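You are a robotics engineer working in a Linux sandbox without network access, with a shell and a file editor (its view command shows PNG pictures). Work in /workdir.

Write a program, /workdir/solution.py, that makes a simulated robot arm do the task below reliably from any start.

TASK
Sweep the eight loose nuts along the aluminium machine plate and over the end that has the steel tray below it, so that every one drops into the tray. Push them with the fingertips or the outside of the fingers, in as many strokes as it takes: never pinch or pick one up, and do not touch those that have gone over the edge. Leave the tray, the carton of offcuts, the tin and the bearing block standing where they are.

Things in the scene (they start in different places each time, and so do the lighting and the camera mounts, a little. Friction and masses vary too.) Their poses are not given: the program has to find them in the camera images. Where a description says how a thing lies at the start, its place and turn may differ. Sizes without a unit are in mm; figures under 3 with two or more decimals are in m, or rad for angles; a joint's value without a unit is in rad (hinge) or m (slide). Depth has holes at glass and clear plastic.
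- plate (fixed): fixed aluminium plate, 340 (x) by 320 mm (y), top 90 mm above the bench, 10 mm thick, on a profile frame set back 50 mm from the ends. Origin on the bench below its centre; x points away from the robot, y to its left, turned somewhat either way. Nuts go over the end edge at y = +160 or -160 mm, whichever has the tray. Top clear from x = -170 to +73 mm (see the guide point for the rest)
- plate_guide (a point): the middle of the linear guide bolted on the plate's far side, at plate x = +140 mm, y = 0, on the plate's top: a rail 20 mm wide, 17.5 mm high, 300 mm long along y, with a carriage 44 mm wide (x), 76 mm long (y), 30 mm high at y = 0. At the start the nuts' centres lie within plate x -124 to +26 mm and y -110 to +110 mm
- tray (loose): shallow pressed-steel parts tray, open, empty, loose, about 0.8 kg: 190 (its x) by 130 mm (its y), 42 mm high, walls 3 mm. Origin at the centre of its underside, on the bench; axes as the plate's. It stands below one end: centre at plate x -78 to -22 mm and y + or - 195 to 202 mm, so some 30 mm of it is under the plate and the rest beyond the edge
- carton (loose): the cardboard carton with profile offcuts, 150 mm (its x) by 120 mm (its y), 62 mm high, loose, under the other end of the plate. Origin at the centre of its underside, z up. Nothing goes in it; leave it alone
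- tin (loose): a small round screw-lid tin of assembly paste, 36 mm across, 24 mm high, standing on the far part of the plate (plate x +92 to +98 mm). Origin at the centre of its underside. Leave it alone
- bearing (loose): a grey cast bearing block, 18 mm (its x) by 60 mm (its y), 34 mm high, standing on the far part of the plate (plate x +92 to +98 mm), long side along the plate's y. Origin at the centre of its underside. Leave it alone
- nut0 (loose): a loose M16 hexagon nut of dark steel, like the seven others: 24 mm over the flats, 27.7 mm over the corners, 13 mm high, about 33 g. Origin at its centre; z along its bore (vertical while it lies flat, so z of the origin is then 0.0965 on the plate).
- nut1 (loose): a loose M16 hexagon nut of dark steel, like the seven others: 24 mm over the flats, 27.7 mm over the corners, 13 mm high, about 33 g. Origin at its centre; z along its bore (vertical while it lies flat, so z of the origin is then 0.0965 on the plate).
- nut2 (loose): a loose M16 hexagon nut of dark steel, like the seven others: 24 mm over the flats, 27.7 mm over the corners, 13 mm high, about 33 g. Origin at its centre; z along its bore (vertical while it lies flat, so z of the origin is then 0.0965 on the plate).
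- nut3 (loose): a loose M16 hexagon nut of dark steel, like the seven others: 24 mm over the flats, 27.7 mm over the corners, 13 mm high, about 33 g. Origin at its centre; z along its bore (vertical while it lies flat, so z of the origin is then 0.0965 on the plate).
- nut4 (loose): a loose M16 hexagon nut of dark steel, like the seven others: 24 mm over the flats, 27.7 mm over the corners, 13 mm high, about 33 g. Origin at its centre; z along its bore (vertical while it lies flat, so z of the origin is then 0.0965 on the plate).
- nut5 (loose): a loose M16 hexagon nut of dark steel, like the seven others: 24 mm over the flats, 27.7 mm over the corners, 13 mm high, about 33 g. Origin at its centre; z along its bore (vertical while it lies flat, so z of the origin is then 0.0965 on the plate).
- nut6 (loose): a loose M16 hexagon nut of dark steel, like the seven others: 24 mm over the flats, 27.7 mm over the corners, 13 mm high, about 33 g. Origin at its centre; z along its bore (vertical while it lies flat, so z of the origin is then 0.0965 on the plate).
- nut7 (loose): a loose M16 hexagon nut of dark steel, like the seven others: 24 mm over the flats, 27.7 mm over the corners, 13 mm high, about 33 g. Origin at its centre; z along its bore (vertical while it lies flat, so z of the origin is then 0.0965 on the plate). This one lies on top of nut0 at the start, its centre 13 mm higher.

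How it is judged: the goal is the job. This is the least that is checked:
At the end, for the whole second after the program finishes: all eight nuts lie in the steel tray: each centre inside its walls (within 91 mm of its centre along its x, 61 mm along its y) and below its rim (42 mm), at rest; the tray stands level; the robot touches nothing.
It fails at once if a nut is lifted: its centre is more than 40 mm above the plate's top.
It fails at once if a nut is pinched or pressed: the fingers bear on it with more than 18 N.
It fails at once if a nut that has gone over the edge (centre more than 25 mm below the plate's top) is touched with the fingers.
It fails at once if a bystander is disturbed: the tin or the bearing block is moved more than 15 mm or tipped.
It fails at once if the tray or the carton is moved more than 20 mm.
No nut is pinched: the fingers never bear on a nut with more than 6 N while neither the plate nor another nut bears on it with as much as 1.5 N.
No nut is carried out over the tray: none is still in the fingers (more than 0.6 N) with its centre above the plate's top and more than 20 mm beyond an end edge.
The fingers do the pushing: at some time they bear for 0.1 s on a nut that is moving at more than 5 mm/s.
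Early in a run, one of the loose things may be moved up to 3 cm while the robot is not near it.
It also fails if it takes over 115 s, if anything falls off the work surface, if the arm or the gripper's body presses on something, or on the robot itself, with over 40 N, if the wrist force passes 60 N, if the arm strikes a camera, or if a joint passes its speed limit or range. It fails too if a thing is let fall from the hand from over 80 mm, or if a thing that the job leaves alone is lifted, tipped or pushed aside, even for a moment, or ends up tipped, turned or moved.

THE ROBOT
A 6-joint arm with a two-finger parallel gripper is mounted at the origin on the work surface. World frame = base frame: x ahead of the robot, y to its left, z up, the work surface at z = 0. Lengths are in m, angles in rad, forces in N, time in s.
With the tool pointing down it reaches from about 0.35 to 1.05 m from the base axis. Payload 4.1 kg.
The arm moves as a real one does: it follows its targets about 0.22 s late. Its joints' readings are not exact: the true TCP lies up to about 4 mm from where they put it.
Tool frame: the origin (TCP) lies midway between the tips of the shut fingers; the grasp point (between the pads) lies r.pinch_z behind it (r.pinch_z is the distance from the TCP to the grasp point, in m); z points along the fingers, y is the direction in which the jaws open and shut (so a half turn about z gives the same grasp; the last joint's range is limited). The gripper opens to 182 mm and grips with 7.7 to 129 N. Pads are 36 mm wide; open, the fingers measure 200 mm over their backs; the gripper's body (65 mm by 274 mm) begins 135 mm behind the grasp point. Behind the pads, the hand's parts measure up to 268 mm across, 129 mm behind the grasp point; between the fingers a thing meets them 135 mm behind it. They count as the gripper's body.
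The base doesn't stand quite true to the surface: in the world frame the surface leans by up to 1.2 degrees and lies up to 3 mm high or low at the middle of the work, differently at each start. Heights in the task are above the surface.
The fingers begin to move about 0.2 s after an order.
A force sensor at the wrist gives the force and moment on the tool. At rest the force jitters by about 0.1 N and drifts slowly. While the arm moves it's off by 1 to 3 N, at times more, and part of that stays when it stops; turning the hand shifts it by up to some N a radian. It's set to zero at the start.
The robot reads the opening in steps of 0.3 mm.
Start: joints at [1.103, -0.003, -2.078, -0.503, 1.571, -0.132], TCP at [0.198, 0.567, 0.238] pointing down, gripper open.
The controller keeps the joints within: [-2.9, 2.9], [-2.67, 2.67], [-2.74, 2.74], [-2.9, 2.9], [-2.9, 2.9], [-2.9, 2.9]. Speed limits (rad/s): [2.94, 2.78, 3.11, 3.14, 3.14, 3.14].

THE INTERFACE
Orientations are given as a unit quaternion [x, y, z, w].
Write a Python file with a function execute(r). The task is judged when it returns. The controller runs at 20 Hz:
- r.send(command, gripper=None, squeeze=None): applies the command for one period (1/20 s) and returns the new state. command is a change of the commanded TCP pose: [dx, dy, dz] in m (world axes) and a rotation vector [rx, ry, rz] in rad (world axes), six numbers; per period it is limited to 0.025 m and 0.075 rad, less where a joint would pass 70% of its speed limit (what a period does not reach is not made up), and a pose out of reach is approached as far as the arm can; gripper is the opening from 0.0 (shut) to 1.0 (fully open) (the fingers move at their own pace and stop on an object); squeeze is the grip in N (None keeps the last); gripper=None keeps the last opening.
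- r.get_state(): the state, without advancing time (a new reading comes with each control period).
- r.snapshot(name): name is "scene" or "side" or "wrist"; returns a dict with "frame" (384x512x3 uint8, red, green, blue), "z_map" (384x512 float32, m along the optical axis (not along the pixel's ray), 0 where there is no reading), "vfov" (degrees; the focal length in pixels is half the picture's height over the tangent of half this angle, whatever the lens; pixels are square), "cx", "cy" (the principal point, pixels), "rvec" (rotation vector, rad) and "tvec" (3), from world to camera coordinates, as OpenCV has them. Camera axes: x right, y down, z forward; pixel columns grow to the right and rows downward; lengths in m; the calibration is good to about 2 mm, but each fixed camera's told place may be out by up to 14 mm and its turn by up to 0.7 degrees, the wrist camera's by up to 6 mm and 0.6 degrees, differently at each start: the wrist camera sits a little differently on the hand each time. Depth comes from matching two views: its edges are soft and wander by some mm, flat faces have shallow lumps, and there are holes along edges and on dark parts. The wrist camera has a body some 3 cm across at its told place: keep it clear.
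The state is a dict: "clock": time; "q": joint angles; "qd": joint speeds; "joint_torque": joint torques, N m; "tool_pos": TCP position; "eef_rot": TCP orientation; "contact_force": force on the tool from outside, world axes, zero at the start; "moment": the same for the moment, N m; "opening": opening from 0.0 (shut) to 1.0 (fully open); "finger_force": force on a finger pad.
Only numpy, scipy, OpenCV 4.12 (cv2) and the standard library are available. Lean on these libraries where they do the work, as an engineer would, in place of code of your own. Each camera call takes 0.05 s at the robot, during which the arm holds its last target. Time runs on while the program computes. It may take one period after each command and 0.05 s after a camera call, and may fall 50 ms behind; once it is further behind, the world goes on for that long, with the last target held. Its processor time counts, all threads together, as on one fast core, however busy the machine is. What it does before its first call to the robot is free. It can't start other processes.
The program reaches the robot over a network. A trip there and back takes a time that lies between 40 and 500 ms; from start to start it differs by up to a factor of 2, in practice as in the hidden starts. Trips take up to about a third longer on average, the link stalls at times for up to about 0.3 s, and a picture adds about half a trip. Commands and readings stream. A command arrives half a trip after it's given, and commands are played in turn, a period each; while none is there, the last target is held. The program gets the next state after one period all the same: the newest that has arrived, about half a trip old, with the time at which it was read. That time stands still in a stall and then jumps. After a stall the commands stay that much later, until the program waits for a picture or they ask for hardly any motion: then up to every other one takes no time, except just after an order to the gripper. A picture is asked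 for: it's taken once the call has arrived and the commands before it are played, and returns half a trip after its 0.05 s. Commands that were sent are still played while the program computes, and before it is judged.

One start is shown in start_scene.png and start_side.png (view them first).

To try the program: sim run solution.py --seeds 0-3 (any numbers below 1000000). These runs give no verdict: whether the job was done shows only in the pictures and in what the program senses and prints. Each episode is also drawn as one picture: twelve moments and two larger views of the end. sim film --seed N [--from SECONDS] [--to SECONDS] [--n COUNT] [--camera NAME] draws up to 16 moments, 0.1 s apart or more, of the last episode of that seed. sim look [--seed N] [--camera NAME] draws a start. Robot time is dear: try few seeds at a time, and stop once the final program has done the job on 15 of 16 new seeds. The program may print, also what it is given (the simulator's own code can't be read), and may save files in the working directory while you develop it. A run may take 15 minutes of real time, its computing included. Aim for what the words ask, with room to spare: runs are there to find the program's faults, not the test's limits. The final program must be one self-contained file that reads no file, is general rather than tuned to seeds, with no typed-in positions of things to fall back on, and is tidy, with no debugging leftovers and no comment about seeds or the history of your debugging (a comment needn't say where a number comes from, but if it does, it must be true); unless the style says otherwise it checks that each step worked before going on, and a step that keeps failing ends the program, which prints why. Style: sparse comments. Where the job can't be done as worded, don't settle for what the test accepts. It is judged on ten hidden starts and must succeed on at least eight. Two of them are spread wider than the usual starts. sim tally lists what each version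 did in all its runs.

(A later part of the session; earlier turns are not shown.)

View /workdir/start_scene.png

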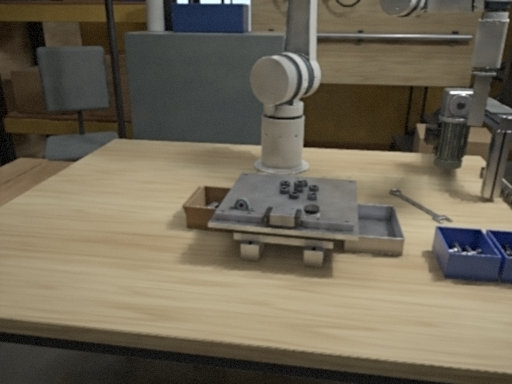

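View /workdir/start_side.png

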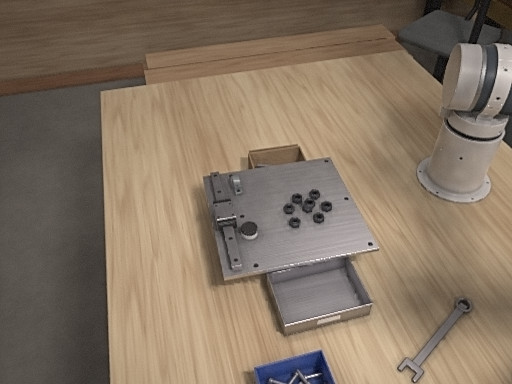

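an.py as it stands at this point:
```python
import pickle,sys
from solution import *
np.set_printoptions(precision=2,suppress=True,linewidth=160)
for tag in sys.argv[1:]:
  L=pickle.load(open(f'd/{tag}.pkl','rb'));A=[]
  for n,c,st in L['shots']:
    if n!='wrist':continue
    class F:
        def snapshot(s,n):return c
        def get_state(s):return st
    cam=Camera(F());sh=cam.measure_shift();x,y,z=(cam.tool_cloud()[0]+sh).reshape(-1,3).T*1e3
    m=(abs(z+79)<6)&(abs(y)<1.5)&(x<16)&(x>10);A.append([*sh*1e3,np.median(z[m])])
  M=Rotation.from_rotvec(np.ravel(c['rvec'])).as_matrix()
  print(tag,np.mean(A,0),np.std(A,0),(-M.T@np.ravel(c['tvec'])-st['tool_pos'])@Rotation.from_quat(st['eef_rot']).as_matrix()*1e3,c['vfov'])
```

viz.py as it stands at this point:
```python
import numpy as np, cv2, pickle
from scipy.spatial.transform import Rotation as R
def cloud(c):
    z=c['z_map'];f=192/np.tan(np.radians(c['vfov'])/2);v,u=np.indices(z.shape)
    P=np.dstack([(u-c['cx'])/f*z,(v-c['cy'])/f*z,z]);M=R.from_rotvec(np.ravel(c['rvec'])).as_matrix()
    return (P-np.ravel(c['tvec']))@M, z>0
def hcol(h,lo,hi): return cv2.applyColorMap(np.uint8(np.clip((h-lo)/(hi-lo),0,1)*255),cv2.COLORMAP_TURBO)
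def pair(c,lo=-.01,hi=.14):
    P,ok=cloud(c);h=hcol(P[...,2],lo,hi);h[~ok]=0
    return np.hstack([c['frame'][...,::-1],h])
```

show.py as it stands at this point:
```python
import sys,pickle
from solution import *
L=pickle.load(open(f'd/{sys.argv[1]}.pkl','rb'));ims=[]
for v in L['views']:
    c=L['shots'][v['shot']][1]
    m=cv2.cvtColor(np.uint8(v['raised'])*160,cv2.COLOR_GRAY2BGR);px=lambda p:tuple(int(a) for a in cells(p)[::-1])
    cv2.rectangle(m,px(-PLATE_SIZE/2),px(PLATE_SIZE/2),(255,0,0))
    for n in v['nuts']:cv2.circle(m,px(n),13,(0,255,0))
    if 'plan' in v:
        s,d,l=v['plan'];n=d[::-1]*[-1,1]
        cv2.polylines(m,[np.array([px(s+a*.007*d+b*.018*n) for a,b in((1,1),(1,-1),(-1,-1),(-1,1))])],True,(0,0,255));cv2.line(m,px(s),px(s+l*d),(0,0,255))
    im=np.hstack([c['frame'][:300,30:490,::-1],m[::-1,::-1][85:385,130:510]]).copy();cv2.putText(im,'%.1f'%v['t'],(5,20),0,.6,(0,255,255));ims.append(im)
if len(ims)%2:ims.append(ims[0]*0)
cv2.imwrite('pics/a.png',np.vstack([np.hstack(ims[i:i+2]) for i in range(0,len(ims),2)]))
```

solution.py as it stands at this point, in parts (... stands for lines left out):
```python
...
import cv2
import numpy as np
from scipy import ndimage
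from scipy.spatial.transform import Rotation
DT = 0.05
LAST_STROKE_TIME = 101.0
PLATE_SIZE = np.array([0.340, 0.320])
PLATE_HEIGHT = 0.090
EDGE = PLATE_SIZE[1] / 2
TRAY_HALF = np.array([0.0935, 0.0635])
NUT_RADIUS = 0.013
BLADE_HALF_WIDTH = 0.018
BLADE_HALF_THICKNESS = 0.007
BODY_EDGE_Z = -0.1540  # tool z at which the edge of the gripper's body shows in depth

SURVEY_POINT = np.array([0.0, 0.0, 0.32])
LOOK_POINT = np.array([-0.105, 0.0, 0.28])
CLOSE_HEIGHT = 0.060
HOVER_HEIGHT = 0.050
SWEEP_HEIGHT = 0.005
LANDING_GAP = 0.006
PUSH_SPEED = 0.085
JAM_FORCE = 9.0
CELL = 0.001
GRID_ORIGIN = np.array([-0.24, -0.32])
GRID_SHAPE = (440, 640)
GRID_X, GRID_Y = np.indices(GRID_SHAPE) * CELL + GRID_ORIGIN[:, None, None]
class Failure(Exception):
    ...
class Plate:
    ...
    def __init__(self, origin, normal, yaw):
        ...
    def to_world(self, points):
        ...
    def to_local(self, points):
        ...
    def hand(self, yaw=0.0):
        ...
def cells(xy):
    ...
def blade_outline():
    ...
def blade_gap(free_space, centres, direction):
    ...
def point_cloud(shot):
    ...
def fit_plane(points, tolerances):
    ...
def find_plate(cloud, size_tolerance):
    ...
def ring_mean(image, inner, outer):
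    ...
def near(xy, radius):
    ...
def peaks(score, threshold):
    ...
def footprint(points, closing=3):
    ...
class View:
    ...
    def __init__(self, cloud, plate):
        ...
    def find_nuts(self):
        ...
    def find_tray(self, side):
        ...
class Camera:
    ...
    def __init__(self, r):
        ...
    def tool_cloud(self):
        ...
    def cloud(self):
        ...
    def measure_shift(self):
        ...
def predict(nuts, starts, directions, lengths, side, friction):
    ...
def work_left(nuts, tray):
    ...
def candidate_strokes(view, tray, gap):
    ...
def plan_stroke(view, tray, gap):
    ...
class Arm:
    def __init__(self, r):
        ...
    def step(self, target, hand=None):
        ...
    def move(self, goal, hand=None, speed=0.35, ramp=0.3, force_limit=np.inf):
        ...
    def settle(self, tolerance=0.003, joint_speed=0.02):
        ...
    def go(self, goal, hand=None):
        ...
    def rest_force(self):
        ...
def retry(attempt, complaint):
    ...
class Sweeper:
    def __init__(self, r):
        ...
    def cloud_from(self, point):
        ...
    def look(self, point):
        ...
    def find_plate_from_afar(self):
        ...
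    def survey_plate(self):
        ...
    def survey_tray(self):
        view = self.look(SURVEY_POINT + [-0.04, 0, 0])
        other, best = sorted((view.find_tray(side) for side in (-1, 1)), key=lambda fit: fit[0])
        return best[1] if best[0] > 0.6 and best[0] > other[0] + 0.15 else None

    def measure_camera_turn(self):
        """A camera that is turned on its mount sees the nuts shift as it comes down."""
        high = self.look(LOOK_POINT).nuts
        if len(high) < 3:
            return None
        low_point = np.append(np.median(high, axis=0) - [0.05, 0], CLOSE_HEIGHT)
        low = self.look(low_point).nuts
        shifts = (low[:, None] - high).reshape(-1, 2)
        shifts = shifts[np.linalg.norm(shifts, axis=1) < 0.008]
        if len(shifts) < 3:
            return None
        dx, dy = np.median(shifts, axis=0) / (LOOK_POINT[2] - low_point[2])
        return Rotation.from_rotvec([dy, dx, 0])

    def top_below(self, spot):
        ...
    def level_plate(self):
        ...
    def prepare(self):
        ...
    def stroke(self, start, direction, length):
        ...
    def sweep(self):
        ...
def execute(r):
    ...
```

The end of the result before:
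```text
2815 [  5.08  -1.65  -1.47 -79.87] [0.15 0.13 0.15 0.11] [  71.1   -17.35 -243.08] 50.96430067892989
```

```bash
cd /workdir; sed -i 's/BODY_EDGE_Z = -0.1540/BODY_EDGE_Z = -0.1517/' solution.py; cat solution.py cal.py tail.py > dev.py; sim run dev.py --seeds 1-4 | tee out.txt; python3 an.py 2815 $(awk '/tag/{print $2}' out.txt)
```

```text
seed 1: ran (33.87 s, 0.3 s of it while the program computed)
  peaks (forces smoothed over 0.04 s; joint_speed as a share of its limit): {'wrist_N': 7.43, 'joint_speed': 0.33}
  printed:
    level (array([88.2]), array([16.5,  1.3])) t 16.9917 shift [4.2 4.4 0.3] turn [2.3 6.8 0. ] plate [523.   89.1  87.9] [935.2 353.5 -19.9] [ 21.1   0.7 999.8]
    TOUCH 0.13 [-90.  80.]
    The plate is clear of nuts.
    end 32.3583
    tag 797
seed 2: ran (37.69 s, 0.3 s of it while the program computed)
  peaks (forces smoothed over 0.04 s; joint_speed as a share of its limit): {'wrist_N': 4.08, 'joint_speed': 0.35}
  printed:
    level (array([86.2]), array([ -3.3, -13.9])) t 18.5417 shift [ 5.9 -1.1 -1.2] turn [4.5 4.5 0. ] plate [ 490.1 -144.    86.8] [ 949.9 -312.5   -3.5] [  0.  -11.1 999.9]
    TOUCH -0.62 [-20. -70.]
    The plate is clear of nuts.
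    end 36.1167
    tag 3539
seed 3: ran (36.72 s, 0.28 s of it while the program computed)
  peaks (forces smoothed over 0.04 s; joint_speed as a share of its limit): {'wrist_N': 6.24, 'joint_speed': 0.32}
  printed:
    level (array([85.2]), array([-19.1,  -5.9])) t 18.8917 shift [1.9 0.  1.6] turn [0.  9.1 0. ] plate [ 551.  -133.9   84.8] [ 970.1 -242.    17.4] [-19.6  -6.8 999.8]
    TOUCH -0.21 [-50.  90.]
    The plate is clear of nuts.
    end 35.2083
    tag 2140
seed 4: ran (13.9 s, 0.13 s of it while the program computed)
  peaks (forces smoothed over 0.04 s; joint_speed as a share of its limit): {'wrist_N': 2.58, 'joint_speed': 0.32}
  printed:
    Stopped: the wrist camera does not show the plate's outline.
    end 12.0833
    tag 542
seed 1 drawn, picture: /workdir/pics/film_7_1.png
seed 2 drawn, picture: /workdir/pics/film_7_2.png
seed 3 drawn, picture: /workdir/pics/film_7_3.png
seed 4 drawn, picture: /workdir/pics/film_7_4.png
4 run
2815 [  5.08  -1.65   0.83 -77.65] [0.15 0.13 0.15 0.13] [  71.1   -17.35 -243.08] 50.96430067892989
797 [  3.99   4.06   0.19 -77.76] [0.17 0.24 0.22 0.11] [  71.03  -17.5  -242.62] 50.96430067892989
3539 [  5.7   -1.25  -1.22 -77.97] [0.15 0.23 0.12 0.13] [  70.95  -17.45 -243.05] 50.96430067892989
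2140 [  1.56   0.02   1.63 -78.2 ] [0.15 0.2  0.26 0.32] [  70.95  -17.33 -242.88] 50.96430067892989
542 [  0.07  -0.32  -5.47 -78.15] [0.13 0.17 0.17 0.09] [  70.85  -17.36 -243.22] 50.96430067892989
```

```bash
cd /workdir; cat > an2.py <<'E'
import pickle,sys
from solution import *
from viz import pair
np.set_printoptions(precision=1,suppress=True,linewidth=160)
m=cv2.minAreaRect
def mm(p):
    o=m(p);print('   ',np.array(o[0])*1e3,np.array(o[1])*1e3,round(o[2],2));return o
cv2.minAreaRect=mm;ims=[]
for tag in sys.argv[1:]:
  L=pickle.load(open(f'd/{tag}.pkl','rb'));print(tag)
  for i in (0,1,4,5): find_plate(point_cloud(L['shots'][i][1]),.04)
  ims.append(np.hstack([pair(L['shots'][4][1]),pair(L['shots'][3][1])]))
cv2.imwrite('pics/a.png',np.vstack(ims))
E
python3 an2.py 797 3539 2140 542
```

View /workdir/pics/a.png

```text
797
    [518.9  80. ] [344.4 325.6] 20.5
    [516.   90.3] [333.9 322.9] 20.74
    [515.8  90.4] [334.4 322.3] 20.7
    [512.7  89.1] [339.7 322.9] 20.73
3539
    [ 499.9 -138.7] [335.5 338.7] 72.16
    [ 482.5 -143.9] [322.4 328.8] 71.92
    [ 482.4 -144.2] [320.8 329.1] 71.79
    [ 477.6 -143. ] [320.9 340.3] 71.43
2140
    [ 546.1 -128.9] [329.9 339.3] 75.48
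    [ 545.9 -133.3] [321.6 326.2] 76.06
    [ 546.1 -133.7] [322.3 324.8] 76.09
    [ 546.2 -132.6] [322.4 325.3] 76.0
542
    [579.5 -58.7] [337.8 339.2] 80.38
    [585.1 -46.7] [321.9 318.7] 80.34
    [585.4 -47.2] [321.4 318.8] 79.95
    [586.5 -47.3] [322.3 317.1] 80.41
```

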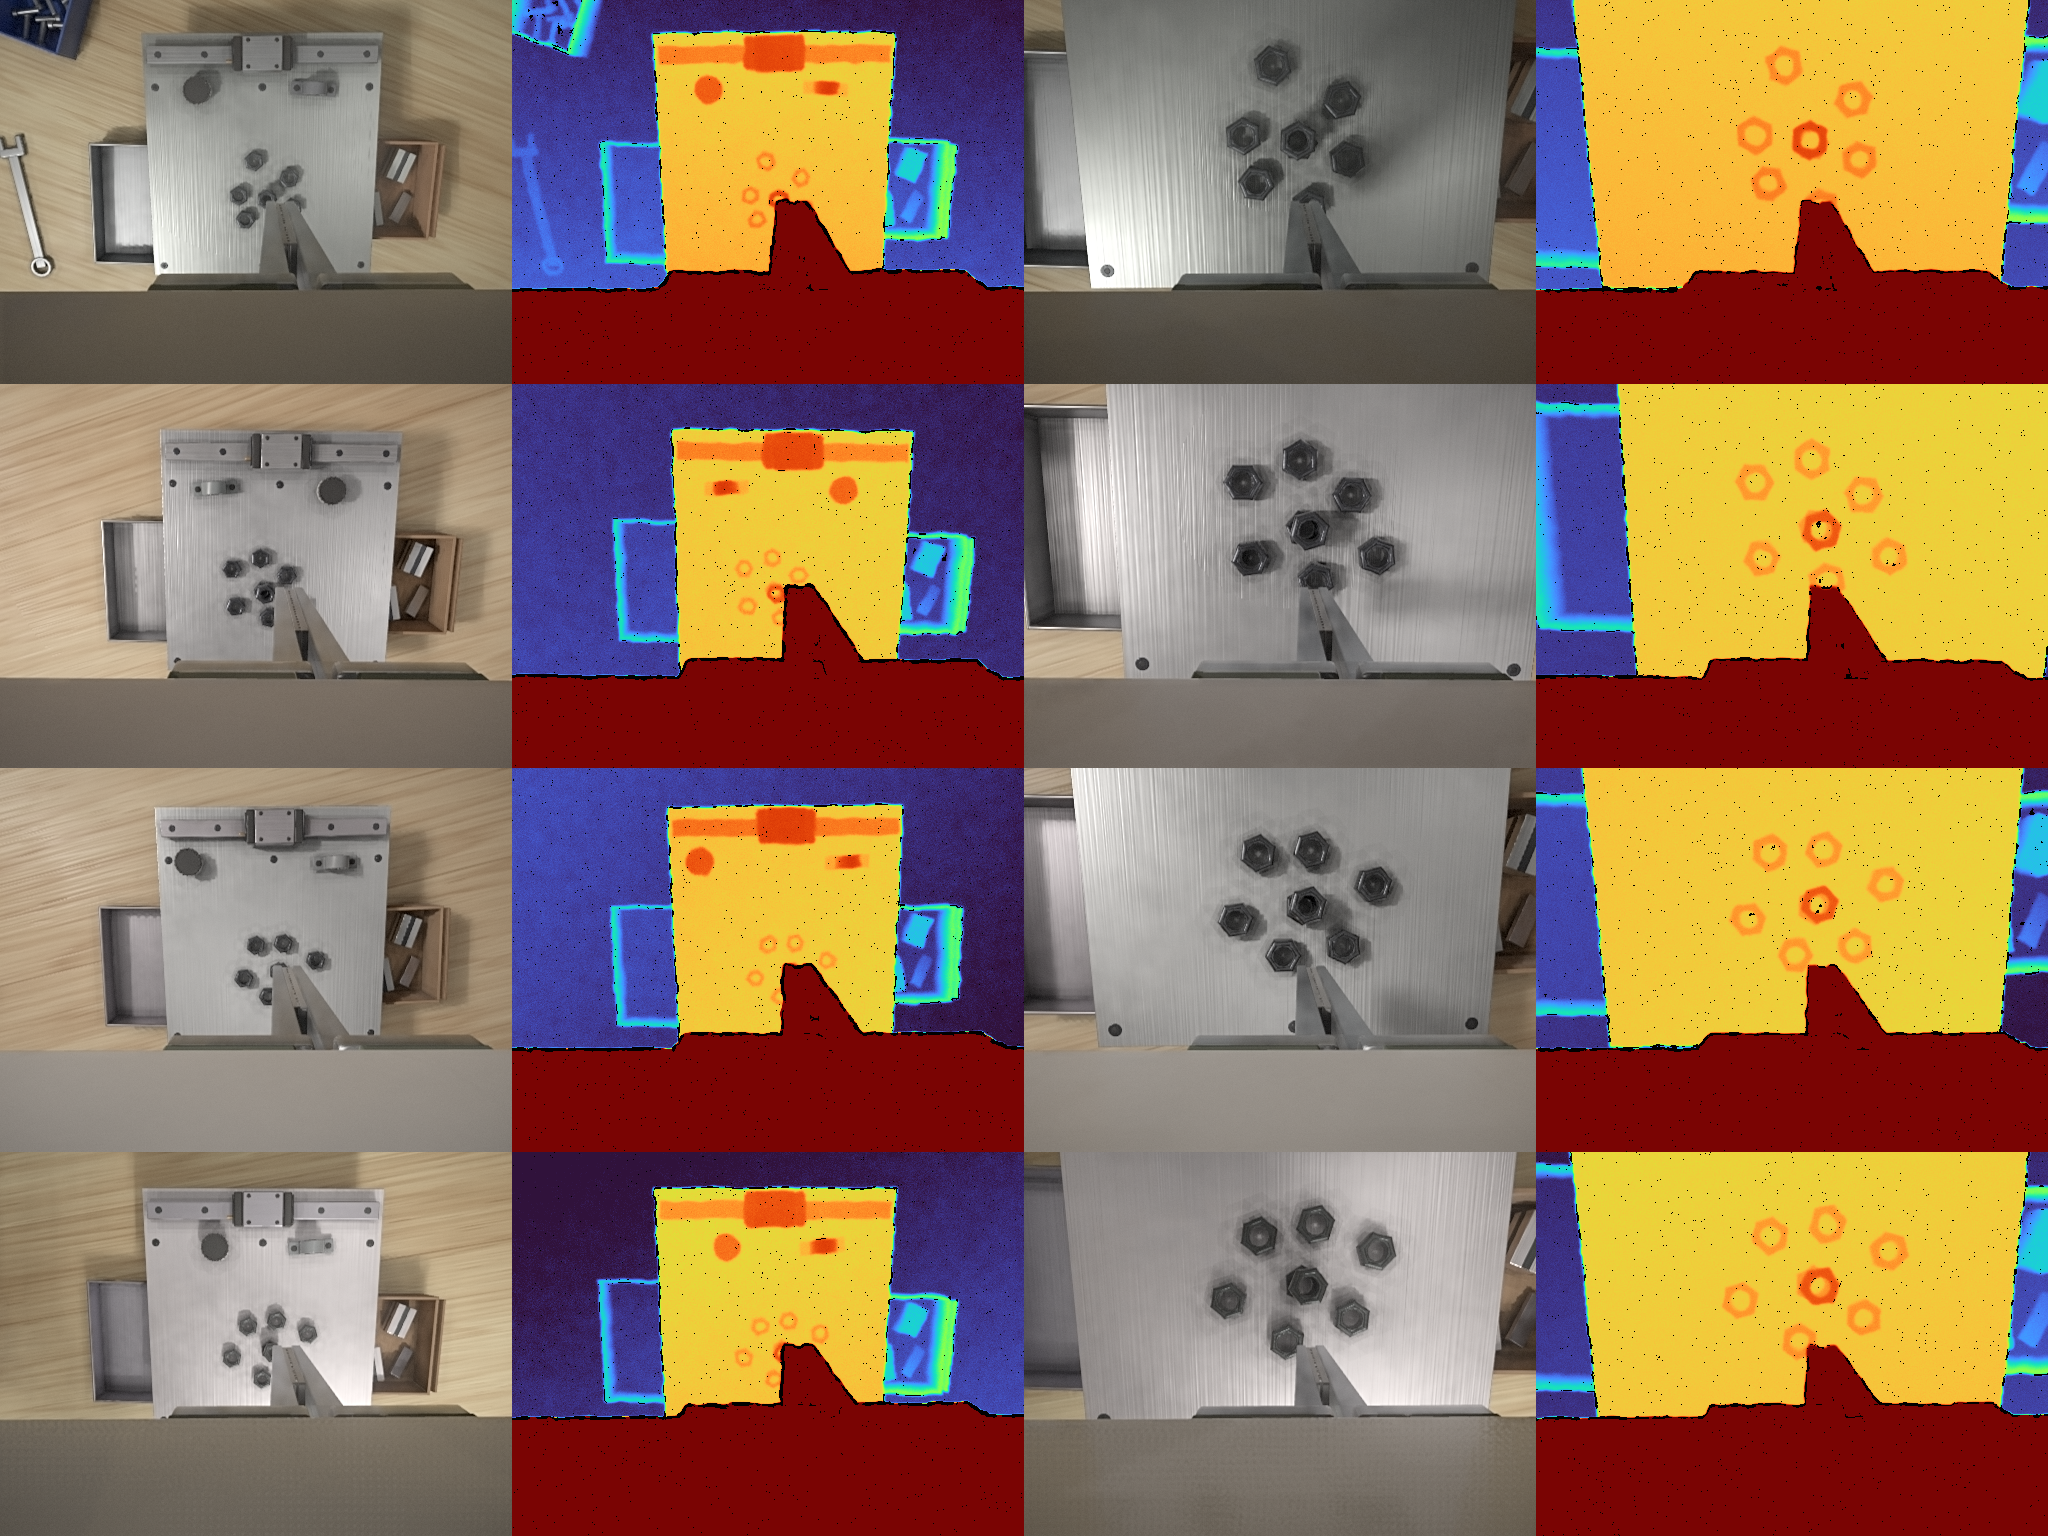

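```bash
cd /workdir; sed -i 's/^SURVEY_POINT = .*/SURVEY_POINT = np.array([-0.04, 0.0, 0.36])/; s/SURVEY_POINT + \[-0.04, 0, 0\]/SURVEY_POINT/; s/- \[0.05, 0\], CLOSE/- [0.06, 0], CLOSE/' solution.py; cat solution.py tail.py > dev.py; sim run dev.py --seeds 4-5 | tee out.txt; i=0; for t in $(awk '/tag/{print $2}' out.txt); do python3 show.py $t; mv pics/a.png pics/s$i.png; i=$((i+1)); done
```

View /workdir/pics/s0.png

View /workdir/pics/s1.png

```text
seed 4: ran (49.04 s, 0.96 s of it while the program computed)
  peaks (forces smoothed over 0.04 s; joint_speed as a share of its limit): {'wrist_N': 2.91, 'joint_speed': 0.32}
  printed:
    level (array([90.8]), array([12.4,  3.5])) t 18.2167 shift [ 0.3 -0.  -5.2] turn [0.  9.1 0. ] plate [578.  -46.3  90.2] [ 986.1 -165.8  -11.8] [ 13.    6.2 999.9]
    20.4 n 7 tray [-48. 200.] start [-86.1 -74.5] dir [1.1 9.9] len 231 True
    29.0 n 5 tray [-48. 200.] start [ -6.9 -92.5] dir [-1.7  9.9] len 252 True
    38.0 n 3 tray [-50. 200.] start [-123.6   65.1] dir [5.3 8.5] len 116 True
    The plate is clear of nuts.
    end 47.0583
    tag 542
seed 5: ran (61.98 s, 1.09 s of it while the program computed)
  peaks (forces smoothed over 0.04 s; joint_speed as a share of its limit): {'wrist_N': 2.73, 'joint_speed': 0.34}
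  printed:
    level (array([87.6]), array([  0.8, -17. ])) t 18.3583 shift [-2.1 -1.6 -4.1] turn [4.5 4.5 0. ] plate [524.1   8.2  85.8] [998.5 -54.5  -3.7] [  2.7 -17.4 999.8]
    20.6 n 7 tray [ -56. -198.] start [-14.   58.1] dir [ -0.7 -10. ] len 213 True
    29.0 n 6 tray [ -56. -198.] start [-74.   57.8] dir [  0.7 -10. ] len 213 True
    37.4 n 4 tray [ -56. -198.] start [   8.6 -112.4] dir [-7.1 -7.1] len 78 True
    44.2 n 2 tray [ -56. -198.] start [-125.6   -3.2] dir [ 2.6 -9.7] len 160 True
    51.8 n 1 tray [ -56. -198.] start [-75.6 -97.7] dir [ 1.2 -9.9] len 58 True
    The plate is clear of nuts.
    end 60.0833
    tag 9815
seed 4 drawn, picture: /workdir/pics/film_9_4.png
seed 5 drawn, picture: /workdir/pics/film_9_5.png
2 run
```

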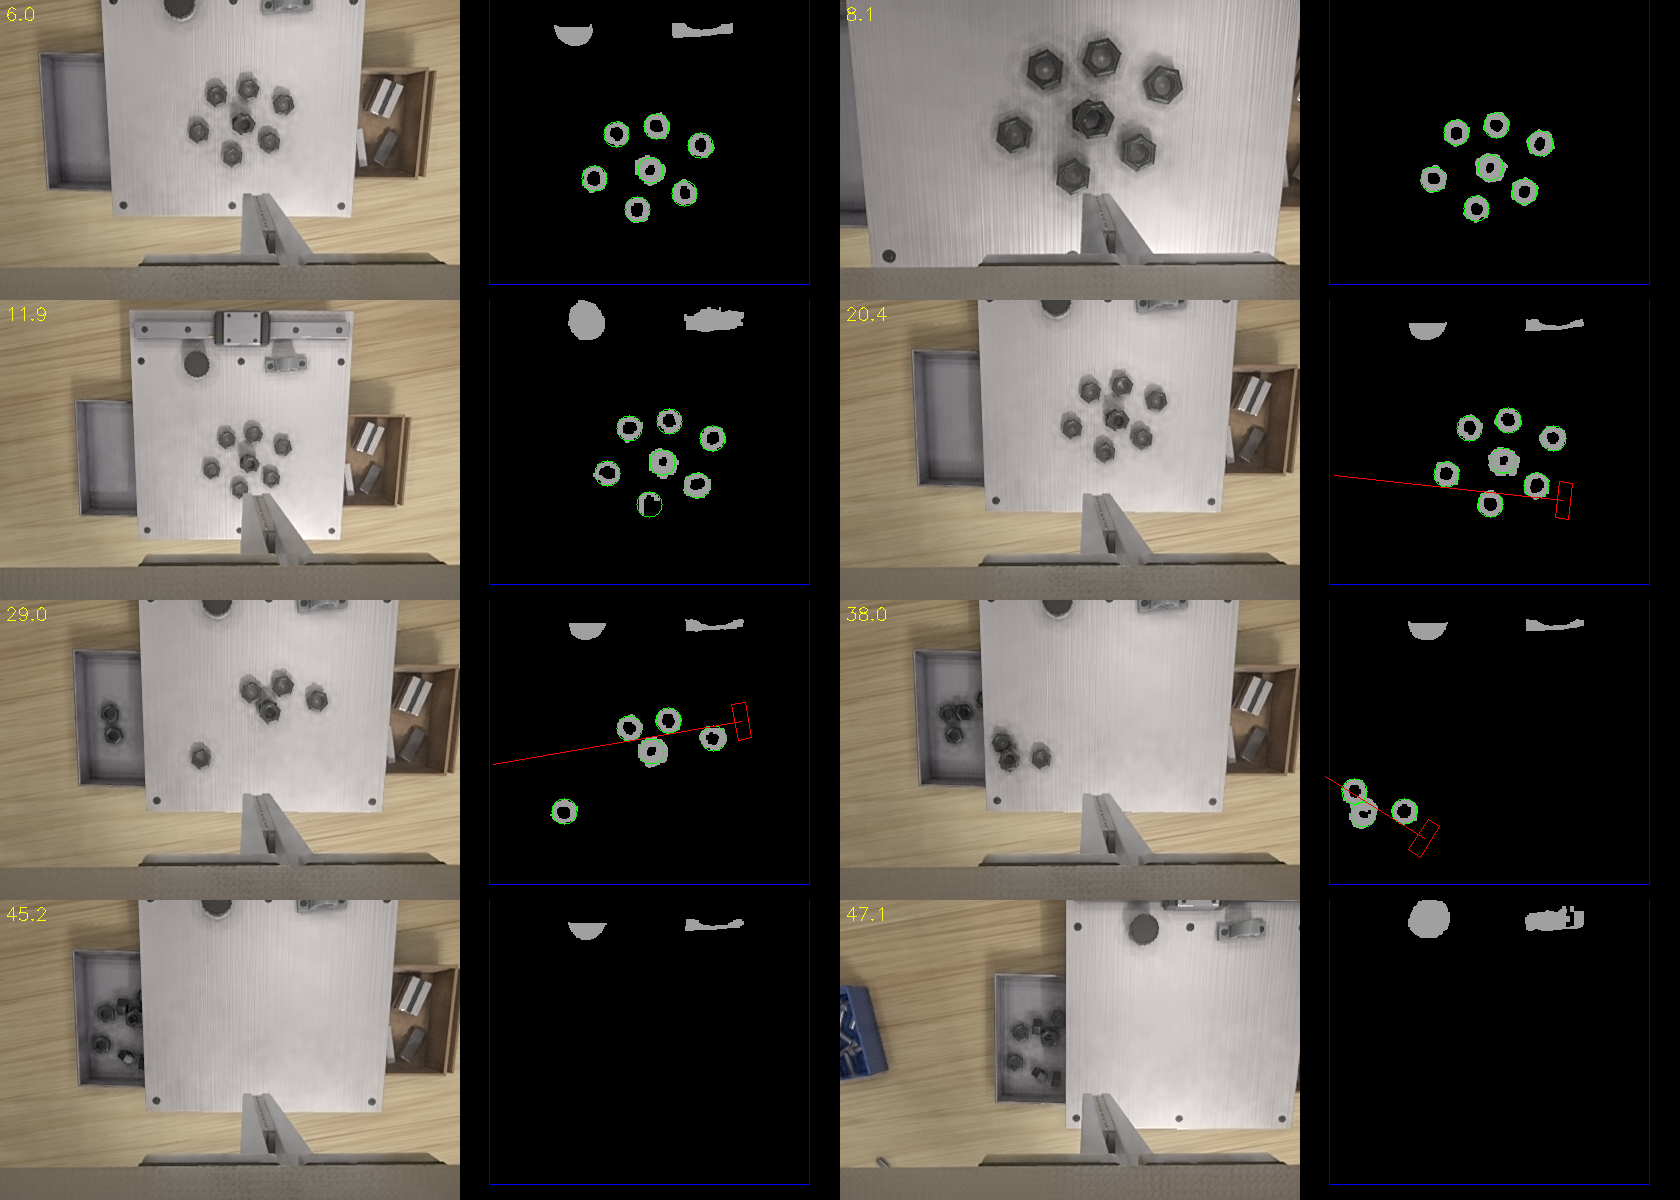

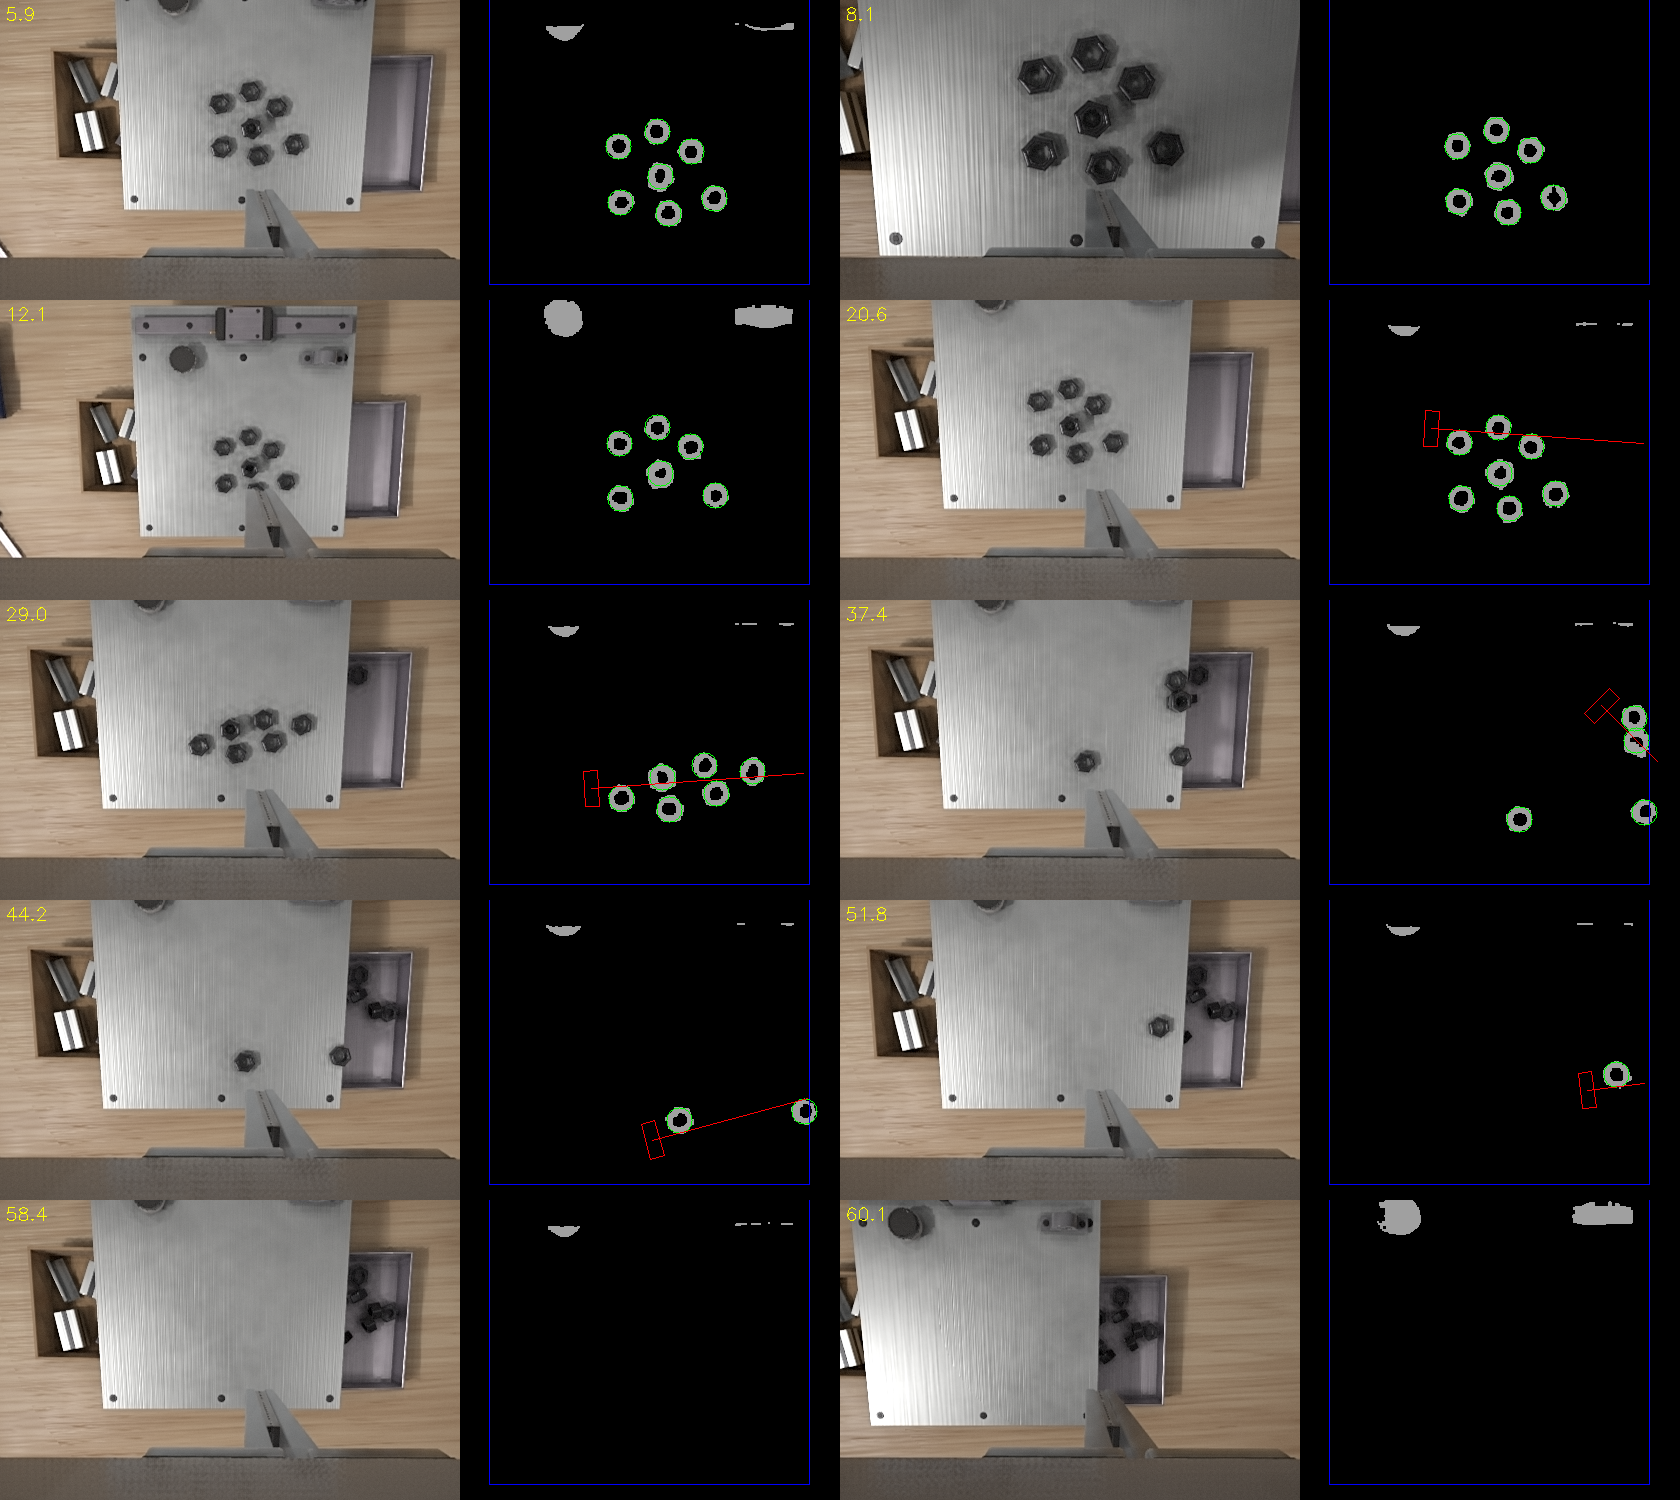

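```bash
cd /workdir; cat > trk.py <<'E'
import pickle,sys
from solution import *
np.set_printoptions(precision=1,suppress=True,linewidth=200)
for tag in sys.argv[1:]:
  L=pickle.load(open(f'd/{tag}.pkl','rb'));V=L['views']
  for v,w in zip(V,V[1:]):
    if 'plan' not in v:continue
    s,d,l=v['plan'];S=[a for a,_ in L['states'] if v['t']<a['clock']<w['t']]
    P=(np.array([a['tool_pos'] for a in S])-v['origin'])@v['axes'];al=(P[:,:2]-s)@d;ac=(P[:,:2]-s)@(d[::-1]*[-1,1])
    i=np.argmax(P[:,2]<.026);m=(np.arange(len(P))>i)&(al>.005);m&=np.arange(len(P))<np.argmax(m&(al>l-.004))
    F=np.array([a['contact_force'] for a in S])[m]
    print(tag,'land err',np.array([al[i],ac[i]])*1e3,'z first/min/max',np.array([P[m,2][0],P[m,2].min(),P[m,2].max()])*1e3,'lat',np.array([ac[m].min(),ac[m].max()])*1e3,'short %.1f'%((l-al[P[:,2]<.011].max())*1e3),'dF %.1f'%np.linalg.norm(F-F[0],axis=1).max())
    if len(sys.argv)<4:
      f=lambda N:[tuple(np.int_(np.array([(n-s)@d,(n-s)@(d[::-1]*[-1,1])])*1e3).tolist()) for n in N]
      print('   before',sorted(f(v['nuts'])),'\n   after',sorted(f(w['nuts'])))
      for mu in(.05,.2,.6):
        e=predict(v['nuts'],s[None],d[None],np.array([l]),np.sign(d[1]),mu)[0];print('   ',mu,sorted(f(e[abs(e[:,1])<.16])),'|',f(e[abs(e[:,1])>=.16]))
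E
python3 trk.py 542 9815
```

View /workdir/pics/film_9_5.png

```text
542 land err [ 0.5 -0.1] z first/min/max [5.8 2.5 6.5] lat [-1.4  4.3] short 1.4 dF 2.3
   before [(17, -60), (29, -12), (64, -73), (64, -33), (72, 11), (101, -61), (119, -12)] 
   after [(17, -60), (64, -73), (77, -40), (101, -61), (157, 28)]
    0.05 [(17, -60), (64, -73), (66, -37), (101, -61)] | [(240, 14), (240, -11), (241, -12)]
    0.2 [(17, -60), (64, -73), (67, -37), (101, -61)] | [(240, 14), (240, -11), (241, -12)]
    0.6 [(17, -60), (64, -73), (70, -37), (101, -61)] | [(240, 14), (240, -11), (241, -12)]
542 land err [ 0.5 -0.1] z first/min/max [4.3 3.1 6.5] lat [-1.3  2.4] short 0.4 dF 2.7
   before [(31, 11), (72, -13), (94, 14), (112, -12), (190, 58)] 
   after [(190, 58), (231, 54), (236, 30)]
    0.05 [(161, 37), (190, 58)] | [(256, -13), (259, -1), (263, 11)]
    0.2 [(190, 58)] | [(256, -13), (257, -12), (263, 11), (261, 14)]
    0.6 [(190, 58)] | [(256, -13), (257, -12), (263, 11), (261, 14)]
542 land err [0.6 0.1] z first/min/max [1.9 1.9 7. ] lat [-1.5  4.5] short 2.4 dF 2.5
   before [(31, -12), (64, 12), (83, -2)] 
   after []
    0.05 [] | [(124, -12), (115, 0), (108, 14)]
    0.2 [] | [(124, -12), (115, 0), (108, 14)]
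    0.6 [] | [(124, -12), (116, -2), (108, 14)]
9815 land err [-0.5  0. ] z first/min/max [4.8 3.3 6.4] lat [-2.8  0.4] short 1.6 dF 2.2
   before [(28, -11), (34, -67), (66, 5), (71, -40), (83, -74), (101, -11), (128, -56)] 
   after [(34, -67), (74, -43), (83, -75), (115, -29), (129, -56), (163, -31)]
    0.05 [(34, -67), (71, -40), (83, -74), (128, -56)] | [(221, -11), (224, -12), (220, 14)]
    0.2 [(34, -67), (71, -40), (83, -74), (128, -56)] | [(221, -11), (224, -12), (220, 14)]
    0.6 [(34, -67), (71, -40), (83, -74), (128, -56)] | [(221, -11), (224, -12), (220, 14)]
9815 land err [-0.4  0.1] z first/min/max [5.6 3.7 5.9] lat [-3.4  0.7] short 1.8 dF 1.9
   before [(29, -12), (71, 6), (76, -26), (114, 15), (124, -13), (161, 5)] 
   after [(85, -36), (207, 33), (207, 55), (210, -38)]
    0.05 [(85, -37), (211, -37)] | [(220, -11), (224, 13), (220, -3), (223, 24)]
    0.2 [(88, -37)] | [(220, -12), (221, -13), (224, 13), (220, 0), (221, 15)]
    0.6 [(108, -37)] | [(220, -12), (221, -13), (224, 13), (221, 5), (221, 15)]
9815 land err [0.2 0.1] z first/min/max [3.4 3.  5.9] lat [-1.6 -0. ] short 1.2 dF 1.3
   before [(22, -138), (32, 14), (49, 0), (105, -45)] 
   after [(22, -139), (104, -44)]
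    0.05 [(22, -138), (105, -45)] | [(60, 14), (84, -11)]
    0.2 [(22, -138), (105, -45)] | [(60, 14), (84, -11)]
    0.6 [(22, -138), (105, -45)] | [(60, 14), (79, -6)]
9815 land err [-0.7  0.3] z first/min/max [4.6 2.1 5.7] lat [-3.8  0.7] short 1.2 dF 2.2
   before [(31, 12), (154, -11)] 
   after [(136, 31)]
    0.05 [] | [(168, 12), (164, -14)]
    0.2 [] | [(168, 12), (164, -13)]
    0.6 [] | [(168, 12), (164, -13)]
9815 land err [-0.3 -0.4] z first/min/max [4.  2.3 5.4] lat [-4.   0.1] short 1.7 dF 1.7
   before [(31, 11)] 
   after []
    0.05 [] | [(68, 11)]
    0.2 [] | [(68, 11)]
    0.6 [] | [(68, 11)]
```

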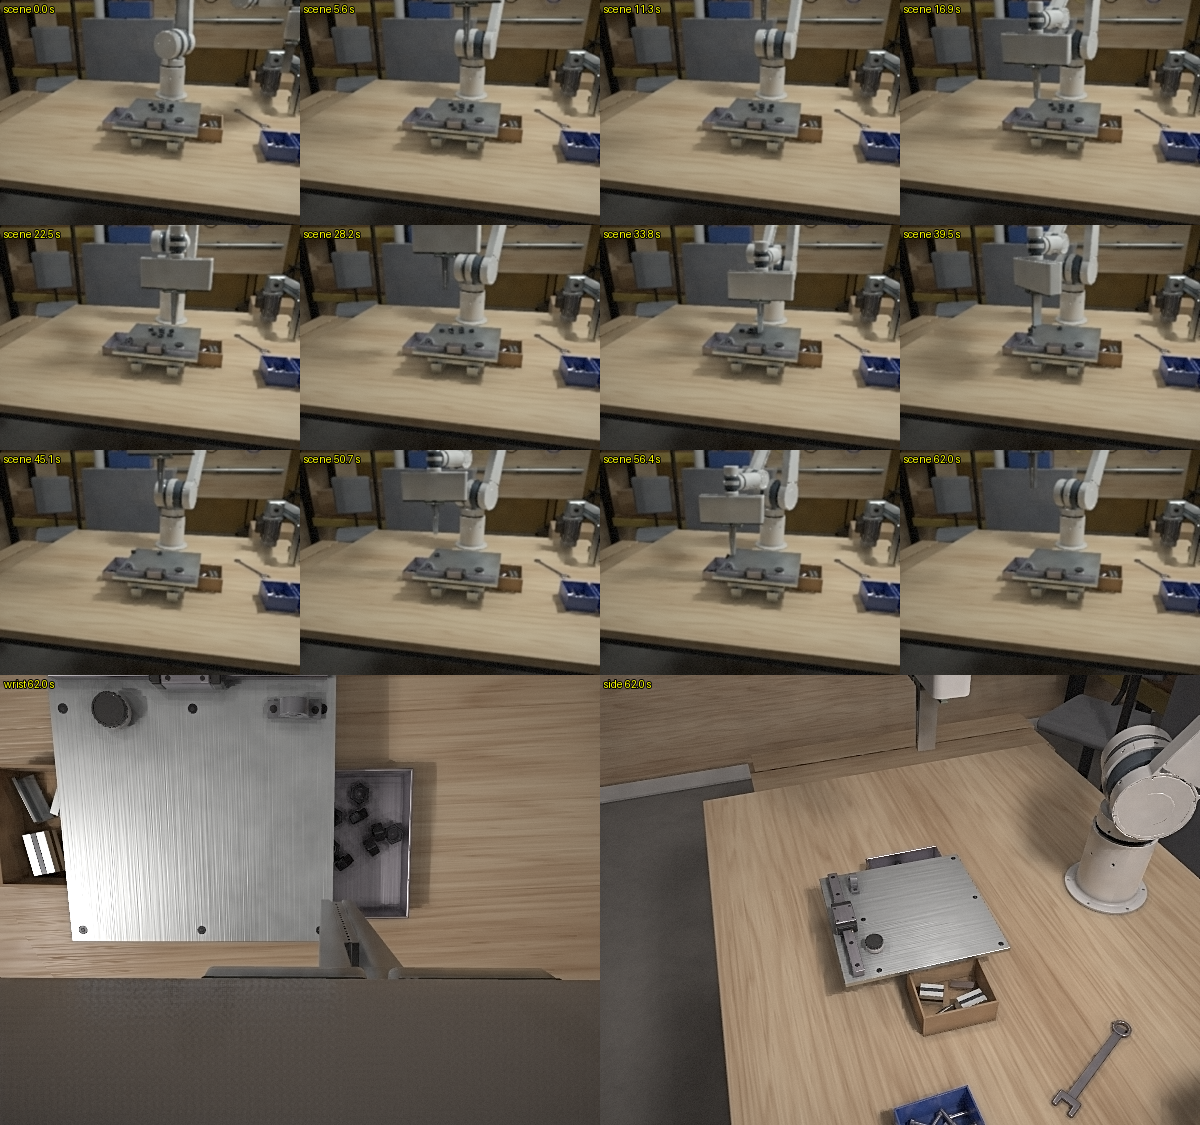

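```bash
cd /workdir; cat > prof.py <<'E'
import pickle,sys
from solution import *
ims=[]
for tag in sys.argv[1:]:
  L=pickle.load(open(f'd/{tag}.pkl','rb'));V=L['views']
  for v,w in zip(V,V[1:]):
    if 'plan' not in v:continue
    s,d,l=v['plan'];S=[a for a,_ in L['states'] if v['t']<a['clock']<w['t']];T=np.array([a['clock'] for a in S])
    P=(np.array([a['tool_pos'] for a in S])-v['origin'])@v['axes'];al=(P[:,:2]-s)@d;ac=(P[:,:2]-s)@(d[::-1]*[-1,1])
    X=np.array([Rotation.from_quat(a['eef_rot']).as_matrix()[:,0] for a in S])@v['axes'];yaw=X[:,:2]@d
    T=T-T[np.argmax(P[:,2]<.03)];im=np.full((240,560,3),255,np.uint8)
    for z in(0,5,10):cv2.line(im,(0,170-z*12),(560,170-z*12),(200,200,200))
    for y,c in((P[:,2]*1e3,(0,0,255)),(ac*1e3,(255,0,0)),(al*50,(0,150,0)),(np.degrees(yaw)*2,(0,0,0))):cv2.polylines(im,[np.int32(np.c_[T*100,170-y*12])],False,c)
    ims.append(im)
while len(ims)%3:ims.append(ims[0]*0)
cv2.imwrite('pics/a.png',np.vstack([np.hstack(ims[i:i+3]) for i in range(0,len(ims),3)]))
E
python3 prof.py 542 9815
```

View /workdir/pics/a.png

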